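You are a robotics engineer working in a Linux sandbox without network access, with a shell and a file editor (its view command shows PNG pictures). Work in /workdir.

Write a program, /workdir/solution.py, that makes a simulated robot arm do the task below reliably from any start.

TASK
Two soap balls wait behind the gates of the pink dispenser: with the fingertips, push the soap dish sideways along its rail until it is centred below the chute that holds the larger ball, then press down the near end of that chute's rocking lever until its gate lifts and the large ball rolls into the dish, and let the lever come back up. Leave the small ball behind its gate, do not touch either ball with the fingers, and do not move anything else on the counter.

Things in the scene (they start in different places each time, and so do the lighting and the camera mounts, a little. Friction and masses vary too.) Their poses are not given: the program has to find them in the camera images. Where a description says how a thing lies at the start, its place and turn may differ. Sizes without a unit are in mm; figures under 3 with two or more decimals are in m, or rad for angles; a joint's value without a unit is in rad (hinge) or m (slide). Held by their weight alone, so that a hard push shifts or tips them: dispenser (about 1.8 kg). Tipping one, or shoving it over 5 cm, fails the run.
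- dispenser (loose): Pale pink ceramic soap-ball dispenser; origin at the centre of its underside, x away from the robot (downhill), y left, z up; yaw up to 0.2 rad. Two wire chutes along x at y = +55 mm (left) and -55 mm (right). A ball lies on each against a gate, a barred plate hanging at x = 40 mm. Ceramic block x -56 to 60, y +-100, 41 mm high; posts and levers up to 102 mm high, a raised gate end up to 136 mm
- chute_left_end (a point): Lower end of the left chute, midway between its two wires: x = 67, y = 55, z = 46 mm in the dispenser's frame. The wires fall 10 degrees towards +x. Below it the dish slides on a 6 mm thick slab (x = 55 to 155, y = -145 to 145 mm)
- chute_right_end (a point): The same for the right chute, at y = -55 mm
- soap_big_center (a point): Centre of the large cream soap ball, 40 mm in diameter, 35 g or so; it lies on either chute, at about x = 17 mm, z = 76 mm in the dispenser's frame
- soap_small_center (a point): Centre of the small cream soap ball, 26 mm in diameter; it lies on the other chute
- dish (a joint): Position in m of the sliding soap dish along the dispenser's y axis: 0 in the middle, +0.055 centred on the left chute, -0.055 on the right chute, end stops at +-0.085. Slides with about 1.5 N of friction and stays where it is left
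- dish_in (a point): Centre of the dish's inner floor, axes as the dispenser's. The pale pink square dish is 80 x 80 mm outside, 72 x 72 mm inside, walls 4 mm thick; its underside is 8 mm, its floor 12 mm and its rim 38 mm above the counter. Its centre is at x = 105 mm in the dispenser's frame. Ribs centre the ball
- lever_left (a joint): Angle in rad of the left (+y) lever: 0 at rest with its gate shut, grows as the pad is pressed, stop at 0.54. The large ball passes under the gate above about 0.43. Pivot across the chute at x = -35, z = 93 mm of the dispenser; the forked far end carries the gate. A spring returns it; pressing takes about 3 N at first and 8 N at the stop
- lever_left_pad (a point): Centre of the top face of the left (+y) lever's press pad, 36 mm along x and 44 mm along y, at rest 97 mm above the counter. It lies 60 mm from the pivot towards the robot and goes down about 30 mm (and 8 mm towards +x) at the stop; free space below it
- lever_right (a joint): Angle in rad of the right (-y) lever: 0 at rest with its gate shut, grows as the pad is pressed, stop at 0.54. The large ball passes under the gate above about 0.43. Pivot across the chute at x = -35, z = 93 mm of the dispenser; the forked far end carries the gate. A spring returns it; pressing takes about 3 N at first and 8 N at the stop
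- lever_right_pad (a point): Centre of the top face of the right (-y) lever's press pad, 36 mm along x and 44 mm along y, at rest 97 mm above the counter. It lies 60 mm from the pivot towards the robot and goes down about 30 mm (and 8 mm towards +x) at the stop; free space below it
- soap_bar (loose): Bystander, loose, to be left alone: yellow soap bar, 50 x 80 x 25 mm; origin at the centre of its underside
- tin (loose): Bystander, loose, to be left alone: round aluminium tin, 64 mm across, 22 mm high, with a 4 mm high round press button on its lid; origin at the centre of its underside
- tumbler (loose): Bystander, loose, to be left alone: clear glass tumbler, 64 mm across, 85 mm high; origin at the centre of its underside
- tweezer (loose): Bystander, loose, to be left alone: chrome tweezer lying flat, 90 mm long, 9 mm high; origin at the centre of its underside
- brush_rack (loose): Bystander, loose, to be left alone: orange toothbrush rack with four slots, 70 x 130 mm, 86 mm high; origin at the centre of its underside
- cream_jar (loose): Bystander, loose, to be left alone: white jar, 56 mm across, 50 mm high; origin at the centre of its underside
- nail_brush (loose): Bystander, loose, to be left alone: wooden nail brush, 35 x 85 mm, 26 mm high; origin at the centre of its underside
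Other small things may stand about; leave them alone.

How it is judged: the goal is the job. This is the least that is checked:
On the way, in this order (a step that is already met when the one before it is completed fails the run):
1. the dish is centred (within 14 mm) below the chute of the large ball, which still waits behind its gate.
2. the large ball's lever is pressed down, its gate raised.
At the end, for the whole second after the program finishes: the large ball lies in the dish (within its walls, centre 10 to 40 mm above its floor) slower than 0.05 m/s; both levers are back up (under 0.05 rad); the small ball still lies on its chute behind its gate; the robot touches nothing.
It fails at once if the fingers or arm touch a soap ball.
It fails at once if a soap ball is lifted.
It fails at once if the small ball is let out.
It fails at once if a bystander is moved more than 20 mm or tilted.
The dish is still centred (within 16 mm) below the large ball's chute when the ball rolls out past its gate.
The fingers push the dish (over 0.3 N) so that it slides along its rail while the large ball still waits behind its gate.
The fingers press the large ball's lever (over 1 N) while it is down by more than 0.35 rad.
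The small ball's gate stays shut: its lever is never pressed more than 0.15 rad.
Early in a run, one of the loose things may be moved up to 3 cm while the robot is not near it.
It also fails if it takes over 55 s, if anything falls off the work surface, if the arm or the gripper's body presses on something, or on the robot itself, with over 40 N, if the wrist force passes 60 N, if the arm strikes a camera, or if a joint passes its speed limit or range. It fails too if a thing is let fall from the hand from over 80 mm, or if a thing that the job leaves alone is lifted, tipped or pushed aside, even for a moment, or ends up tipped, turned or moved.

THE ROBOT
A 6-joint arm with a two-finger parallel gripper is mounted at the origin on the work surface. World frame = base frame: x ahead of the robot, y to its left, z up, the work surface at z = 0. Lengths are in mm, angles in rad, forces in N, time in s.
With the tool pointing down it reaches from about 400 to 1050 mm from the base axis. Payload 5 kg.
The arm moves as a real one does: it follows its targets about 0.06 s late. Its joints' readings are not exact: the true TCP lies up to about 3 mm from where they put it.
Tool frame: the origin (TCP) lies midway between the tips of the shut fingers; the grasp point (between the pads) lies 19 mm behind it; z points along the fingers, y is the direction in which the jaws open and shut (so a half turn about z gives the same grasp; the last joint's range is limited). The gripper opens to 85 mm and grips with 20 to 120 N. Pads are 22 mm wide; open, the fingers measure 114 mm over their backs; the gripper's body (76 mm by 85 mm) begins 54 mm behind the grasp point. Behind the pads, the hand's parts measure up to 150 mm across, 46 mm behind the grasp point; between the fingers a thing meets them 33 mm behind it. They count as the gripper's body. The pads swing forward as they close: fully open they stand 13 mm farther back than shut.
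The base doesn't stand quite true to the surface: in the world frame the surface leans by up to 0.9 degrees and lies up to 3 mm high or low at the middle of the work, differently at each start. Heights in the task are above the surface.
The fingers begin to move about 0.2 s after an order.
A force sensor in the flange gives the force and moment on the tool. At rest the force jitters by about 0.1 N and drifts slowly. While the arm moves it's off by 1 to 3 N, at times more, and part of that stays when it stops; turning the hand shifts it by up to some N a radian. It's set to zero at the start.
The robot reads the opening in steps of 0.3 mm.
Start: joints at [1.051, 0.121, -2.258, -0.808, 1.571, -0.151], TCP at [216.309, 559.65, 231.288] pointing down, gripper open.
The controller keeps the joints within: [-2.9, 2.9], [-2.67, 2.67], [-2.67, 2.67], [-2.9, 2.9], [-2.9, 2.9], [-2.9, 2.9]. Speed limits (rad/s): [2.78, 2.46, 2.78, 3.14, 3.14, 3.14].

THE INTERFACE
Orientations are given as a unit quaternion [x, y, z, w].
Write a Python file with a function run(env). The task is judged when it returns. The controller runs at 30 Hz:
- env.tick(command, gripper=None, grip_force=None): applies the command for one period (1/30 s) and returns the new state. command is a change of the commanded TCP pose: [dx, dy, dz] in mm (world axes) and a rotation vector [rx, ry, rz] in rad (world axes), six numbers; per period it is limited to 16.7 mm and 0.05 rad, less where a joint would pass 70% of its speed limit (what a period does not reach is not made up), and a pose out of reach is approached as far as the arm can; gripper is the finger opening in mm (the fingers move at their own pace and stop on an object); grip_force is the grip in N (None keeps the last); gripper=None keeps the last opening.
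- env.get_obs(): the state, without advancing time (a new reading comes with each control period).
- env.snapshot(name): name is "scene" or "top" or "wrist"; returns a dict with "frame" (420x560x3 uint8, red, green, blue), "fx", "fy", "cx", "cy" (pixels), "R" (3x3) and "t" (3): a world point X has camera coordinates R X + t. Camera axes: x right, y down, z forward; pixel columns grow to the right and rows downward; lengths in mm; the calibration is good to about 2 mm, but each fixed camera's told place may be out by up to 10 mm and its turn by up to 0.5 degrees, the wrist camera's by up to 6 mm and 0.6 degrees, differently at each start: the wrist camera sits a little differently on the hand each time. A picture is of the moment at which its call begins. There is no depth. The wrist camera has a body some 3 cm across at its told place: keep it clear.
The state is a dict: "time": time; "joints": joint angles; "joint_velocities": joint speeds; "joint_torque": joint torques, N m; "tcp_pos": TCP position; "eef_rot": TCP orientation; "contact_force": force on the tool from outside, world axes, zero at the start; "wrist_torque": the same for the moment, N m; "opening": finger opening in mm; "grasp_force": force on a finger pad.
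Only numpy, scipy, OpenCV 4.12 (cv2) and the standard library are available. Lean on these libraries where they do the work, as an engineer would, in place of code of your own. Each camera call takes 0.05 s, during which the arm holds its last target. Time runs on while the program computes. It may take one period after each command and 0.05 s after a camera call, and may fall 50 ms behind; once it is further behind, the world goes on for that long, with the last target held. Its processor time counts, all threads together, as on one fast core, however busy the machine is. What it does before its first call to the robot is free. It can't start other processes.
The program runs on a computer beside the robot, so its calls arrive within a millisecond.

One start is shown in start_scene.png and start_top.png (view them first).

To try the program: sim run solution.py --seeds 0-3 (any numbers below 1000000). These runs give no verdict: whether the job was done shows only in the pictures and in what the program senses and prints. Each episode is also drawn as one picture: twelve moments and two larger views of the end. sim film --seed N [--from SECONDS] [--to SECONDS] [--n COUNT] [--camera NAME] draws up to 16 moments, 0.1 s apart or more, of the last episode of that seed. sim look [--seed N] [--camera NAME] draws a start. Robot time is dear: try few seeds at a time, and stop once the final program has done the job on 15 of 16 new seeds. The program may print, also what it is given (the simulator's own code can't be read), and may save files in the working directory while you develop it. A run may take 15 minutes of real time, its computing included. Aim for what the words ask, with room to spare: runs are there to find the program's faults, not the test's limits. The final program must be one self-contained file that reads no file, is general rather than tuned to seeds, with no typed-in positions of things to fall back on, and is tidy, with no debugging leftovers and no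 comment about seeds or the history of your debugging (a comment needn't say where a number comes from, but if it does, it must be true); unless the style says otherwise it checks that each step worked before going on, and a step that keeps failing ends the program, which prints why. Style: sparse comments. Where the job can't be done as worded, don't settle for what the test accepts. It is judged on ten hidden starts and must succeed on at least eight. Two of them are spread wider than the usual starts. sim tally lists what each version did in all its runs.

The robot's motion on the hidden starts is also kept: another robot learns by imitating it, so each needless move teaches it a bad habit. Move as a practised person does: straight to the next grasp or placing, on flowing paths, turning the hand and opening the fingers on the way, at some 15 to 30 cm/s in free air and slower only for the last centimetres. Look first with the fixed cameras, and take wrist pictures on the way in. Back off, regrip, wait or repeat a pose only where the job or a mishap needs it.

View /workdir/start_scene.png

View /workdir/start_top.png

```bash
cd /workdir; ls -la; sim --help; sim run --help; sim look --help; sim film --help; nproc; python3 -c "import cv2,scipy,numpy;print(cv2.__version__,scipy.__version__,numpy.__version__)"
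```

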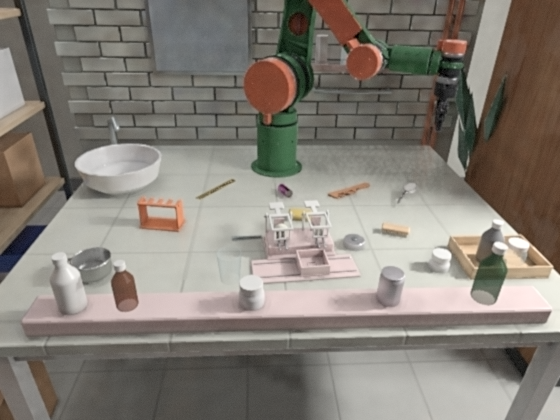

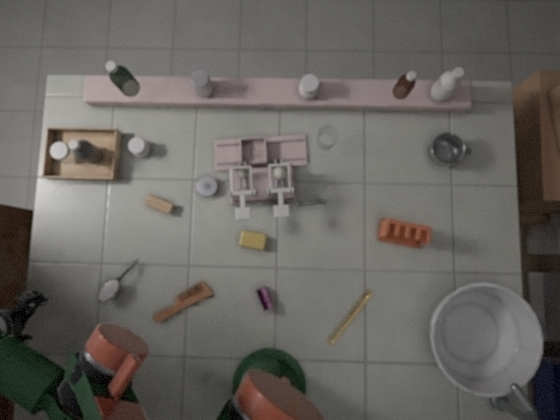

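```text
total 600
drwxr-xr-x  3 agent agent   4096 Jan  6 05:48 .
drwxr-xr-x 23 root  root    4096 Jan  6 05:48 ..
drwxr-xr-x  2 agent agent   4096 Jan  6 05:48 pics
-rw-r--r--  1 agent agent 304022 Jan  1  1970 start_scene.png
-rw-r--r--  1 agent agent 294726 Jan  1  1970 start_top.png
usage: sim [-h] {run,look,film,tally} ...

positional arguments:
  {run,look,film,tally}

options:
  -h, --help            show this help message and exit
usage: sim run [-h] [--seeds SEEDS] [--film] program

positional arguments:
  program

options:
  -h, --help     show this help message and exit
  --seeds SEEDS
  --film
usage: sim look [-h] [--seed SEED] [--camera CAMERA]

options:
  -h, --help       show this help message and exit
  --seed SEED
  --camera CAMERA
usage: sim film [-h] [--seed SEED] [--from START] [--to STOP] [--n N]
                [--camera CAMERA]

options:
  -h, --help       show this help message and exit
  --seed SEED
  --from START
  --to STOP
  --n N
  --camera CAMERA
4
4.12.0 1.16.1 2.3.5
```

```bash
cd /workdir; python3 -c "
import cv2,numpy as np
a=cv2.imread('start_scene.png')[180:300,230:390];b=cv2.imread('start_top.png')[115:235,180:340]
cv2.imwrite('z.png',np.hstack([cv2.resize(i,None,fx=5,fy=5,interpolation=cv2.INTER_CUBIC) for i in (a,b)]))"
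sim look --seed 1; sim look --seed 1 --camera wrist; sim look --seed 2 --camera top; ls pics; sim tally
```

View /workdir/z.png

```text
picture: /workdir/pics/look_1.png
picture: /workdir/pics/look_2.png
picture: /workdir/pics/look_3.png
look_1.png
look_2.png
look_3.png
no runs yet
```

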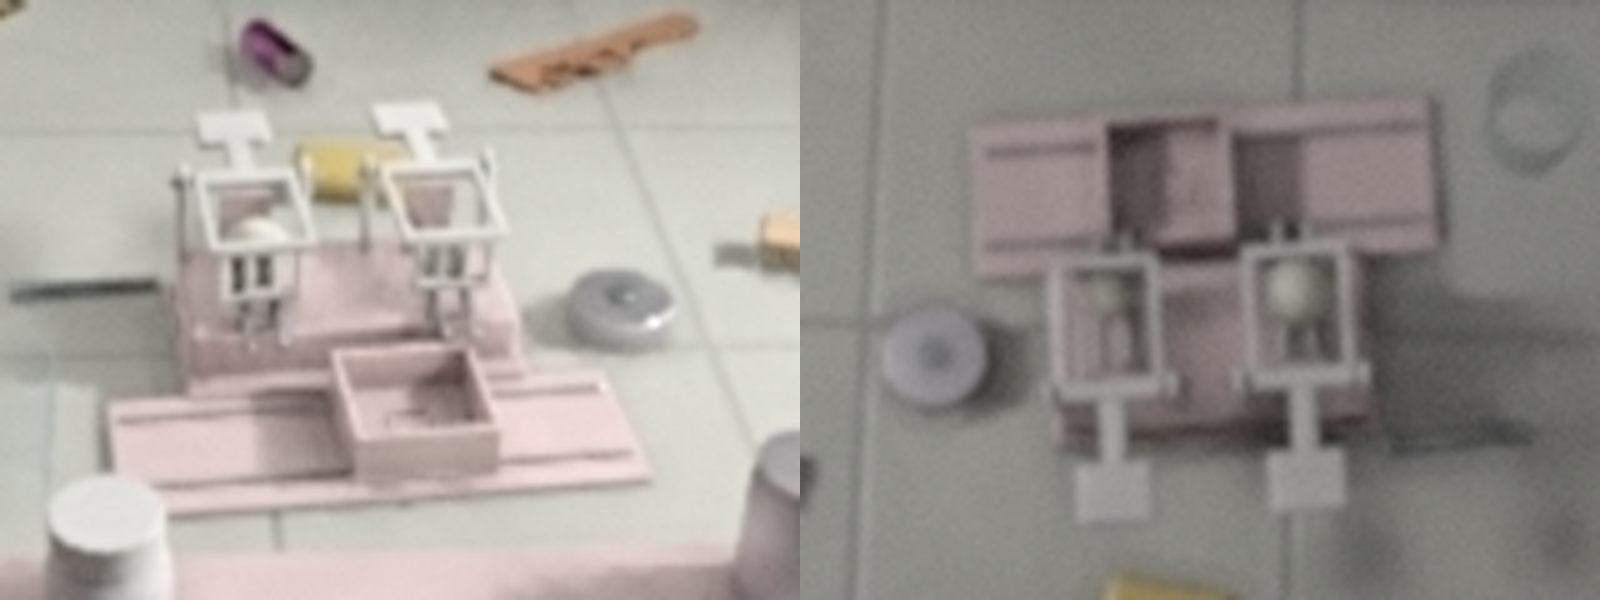

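View /workdir/pics/look_1.png

View /workdir/pics/look_2.png

View /workdir/pics/look_3.png

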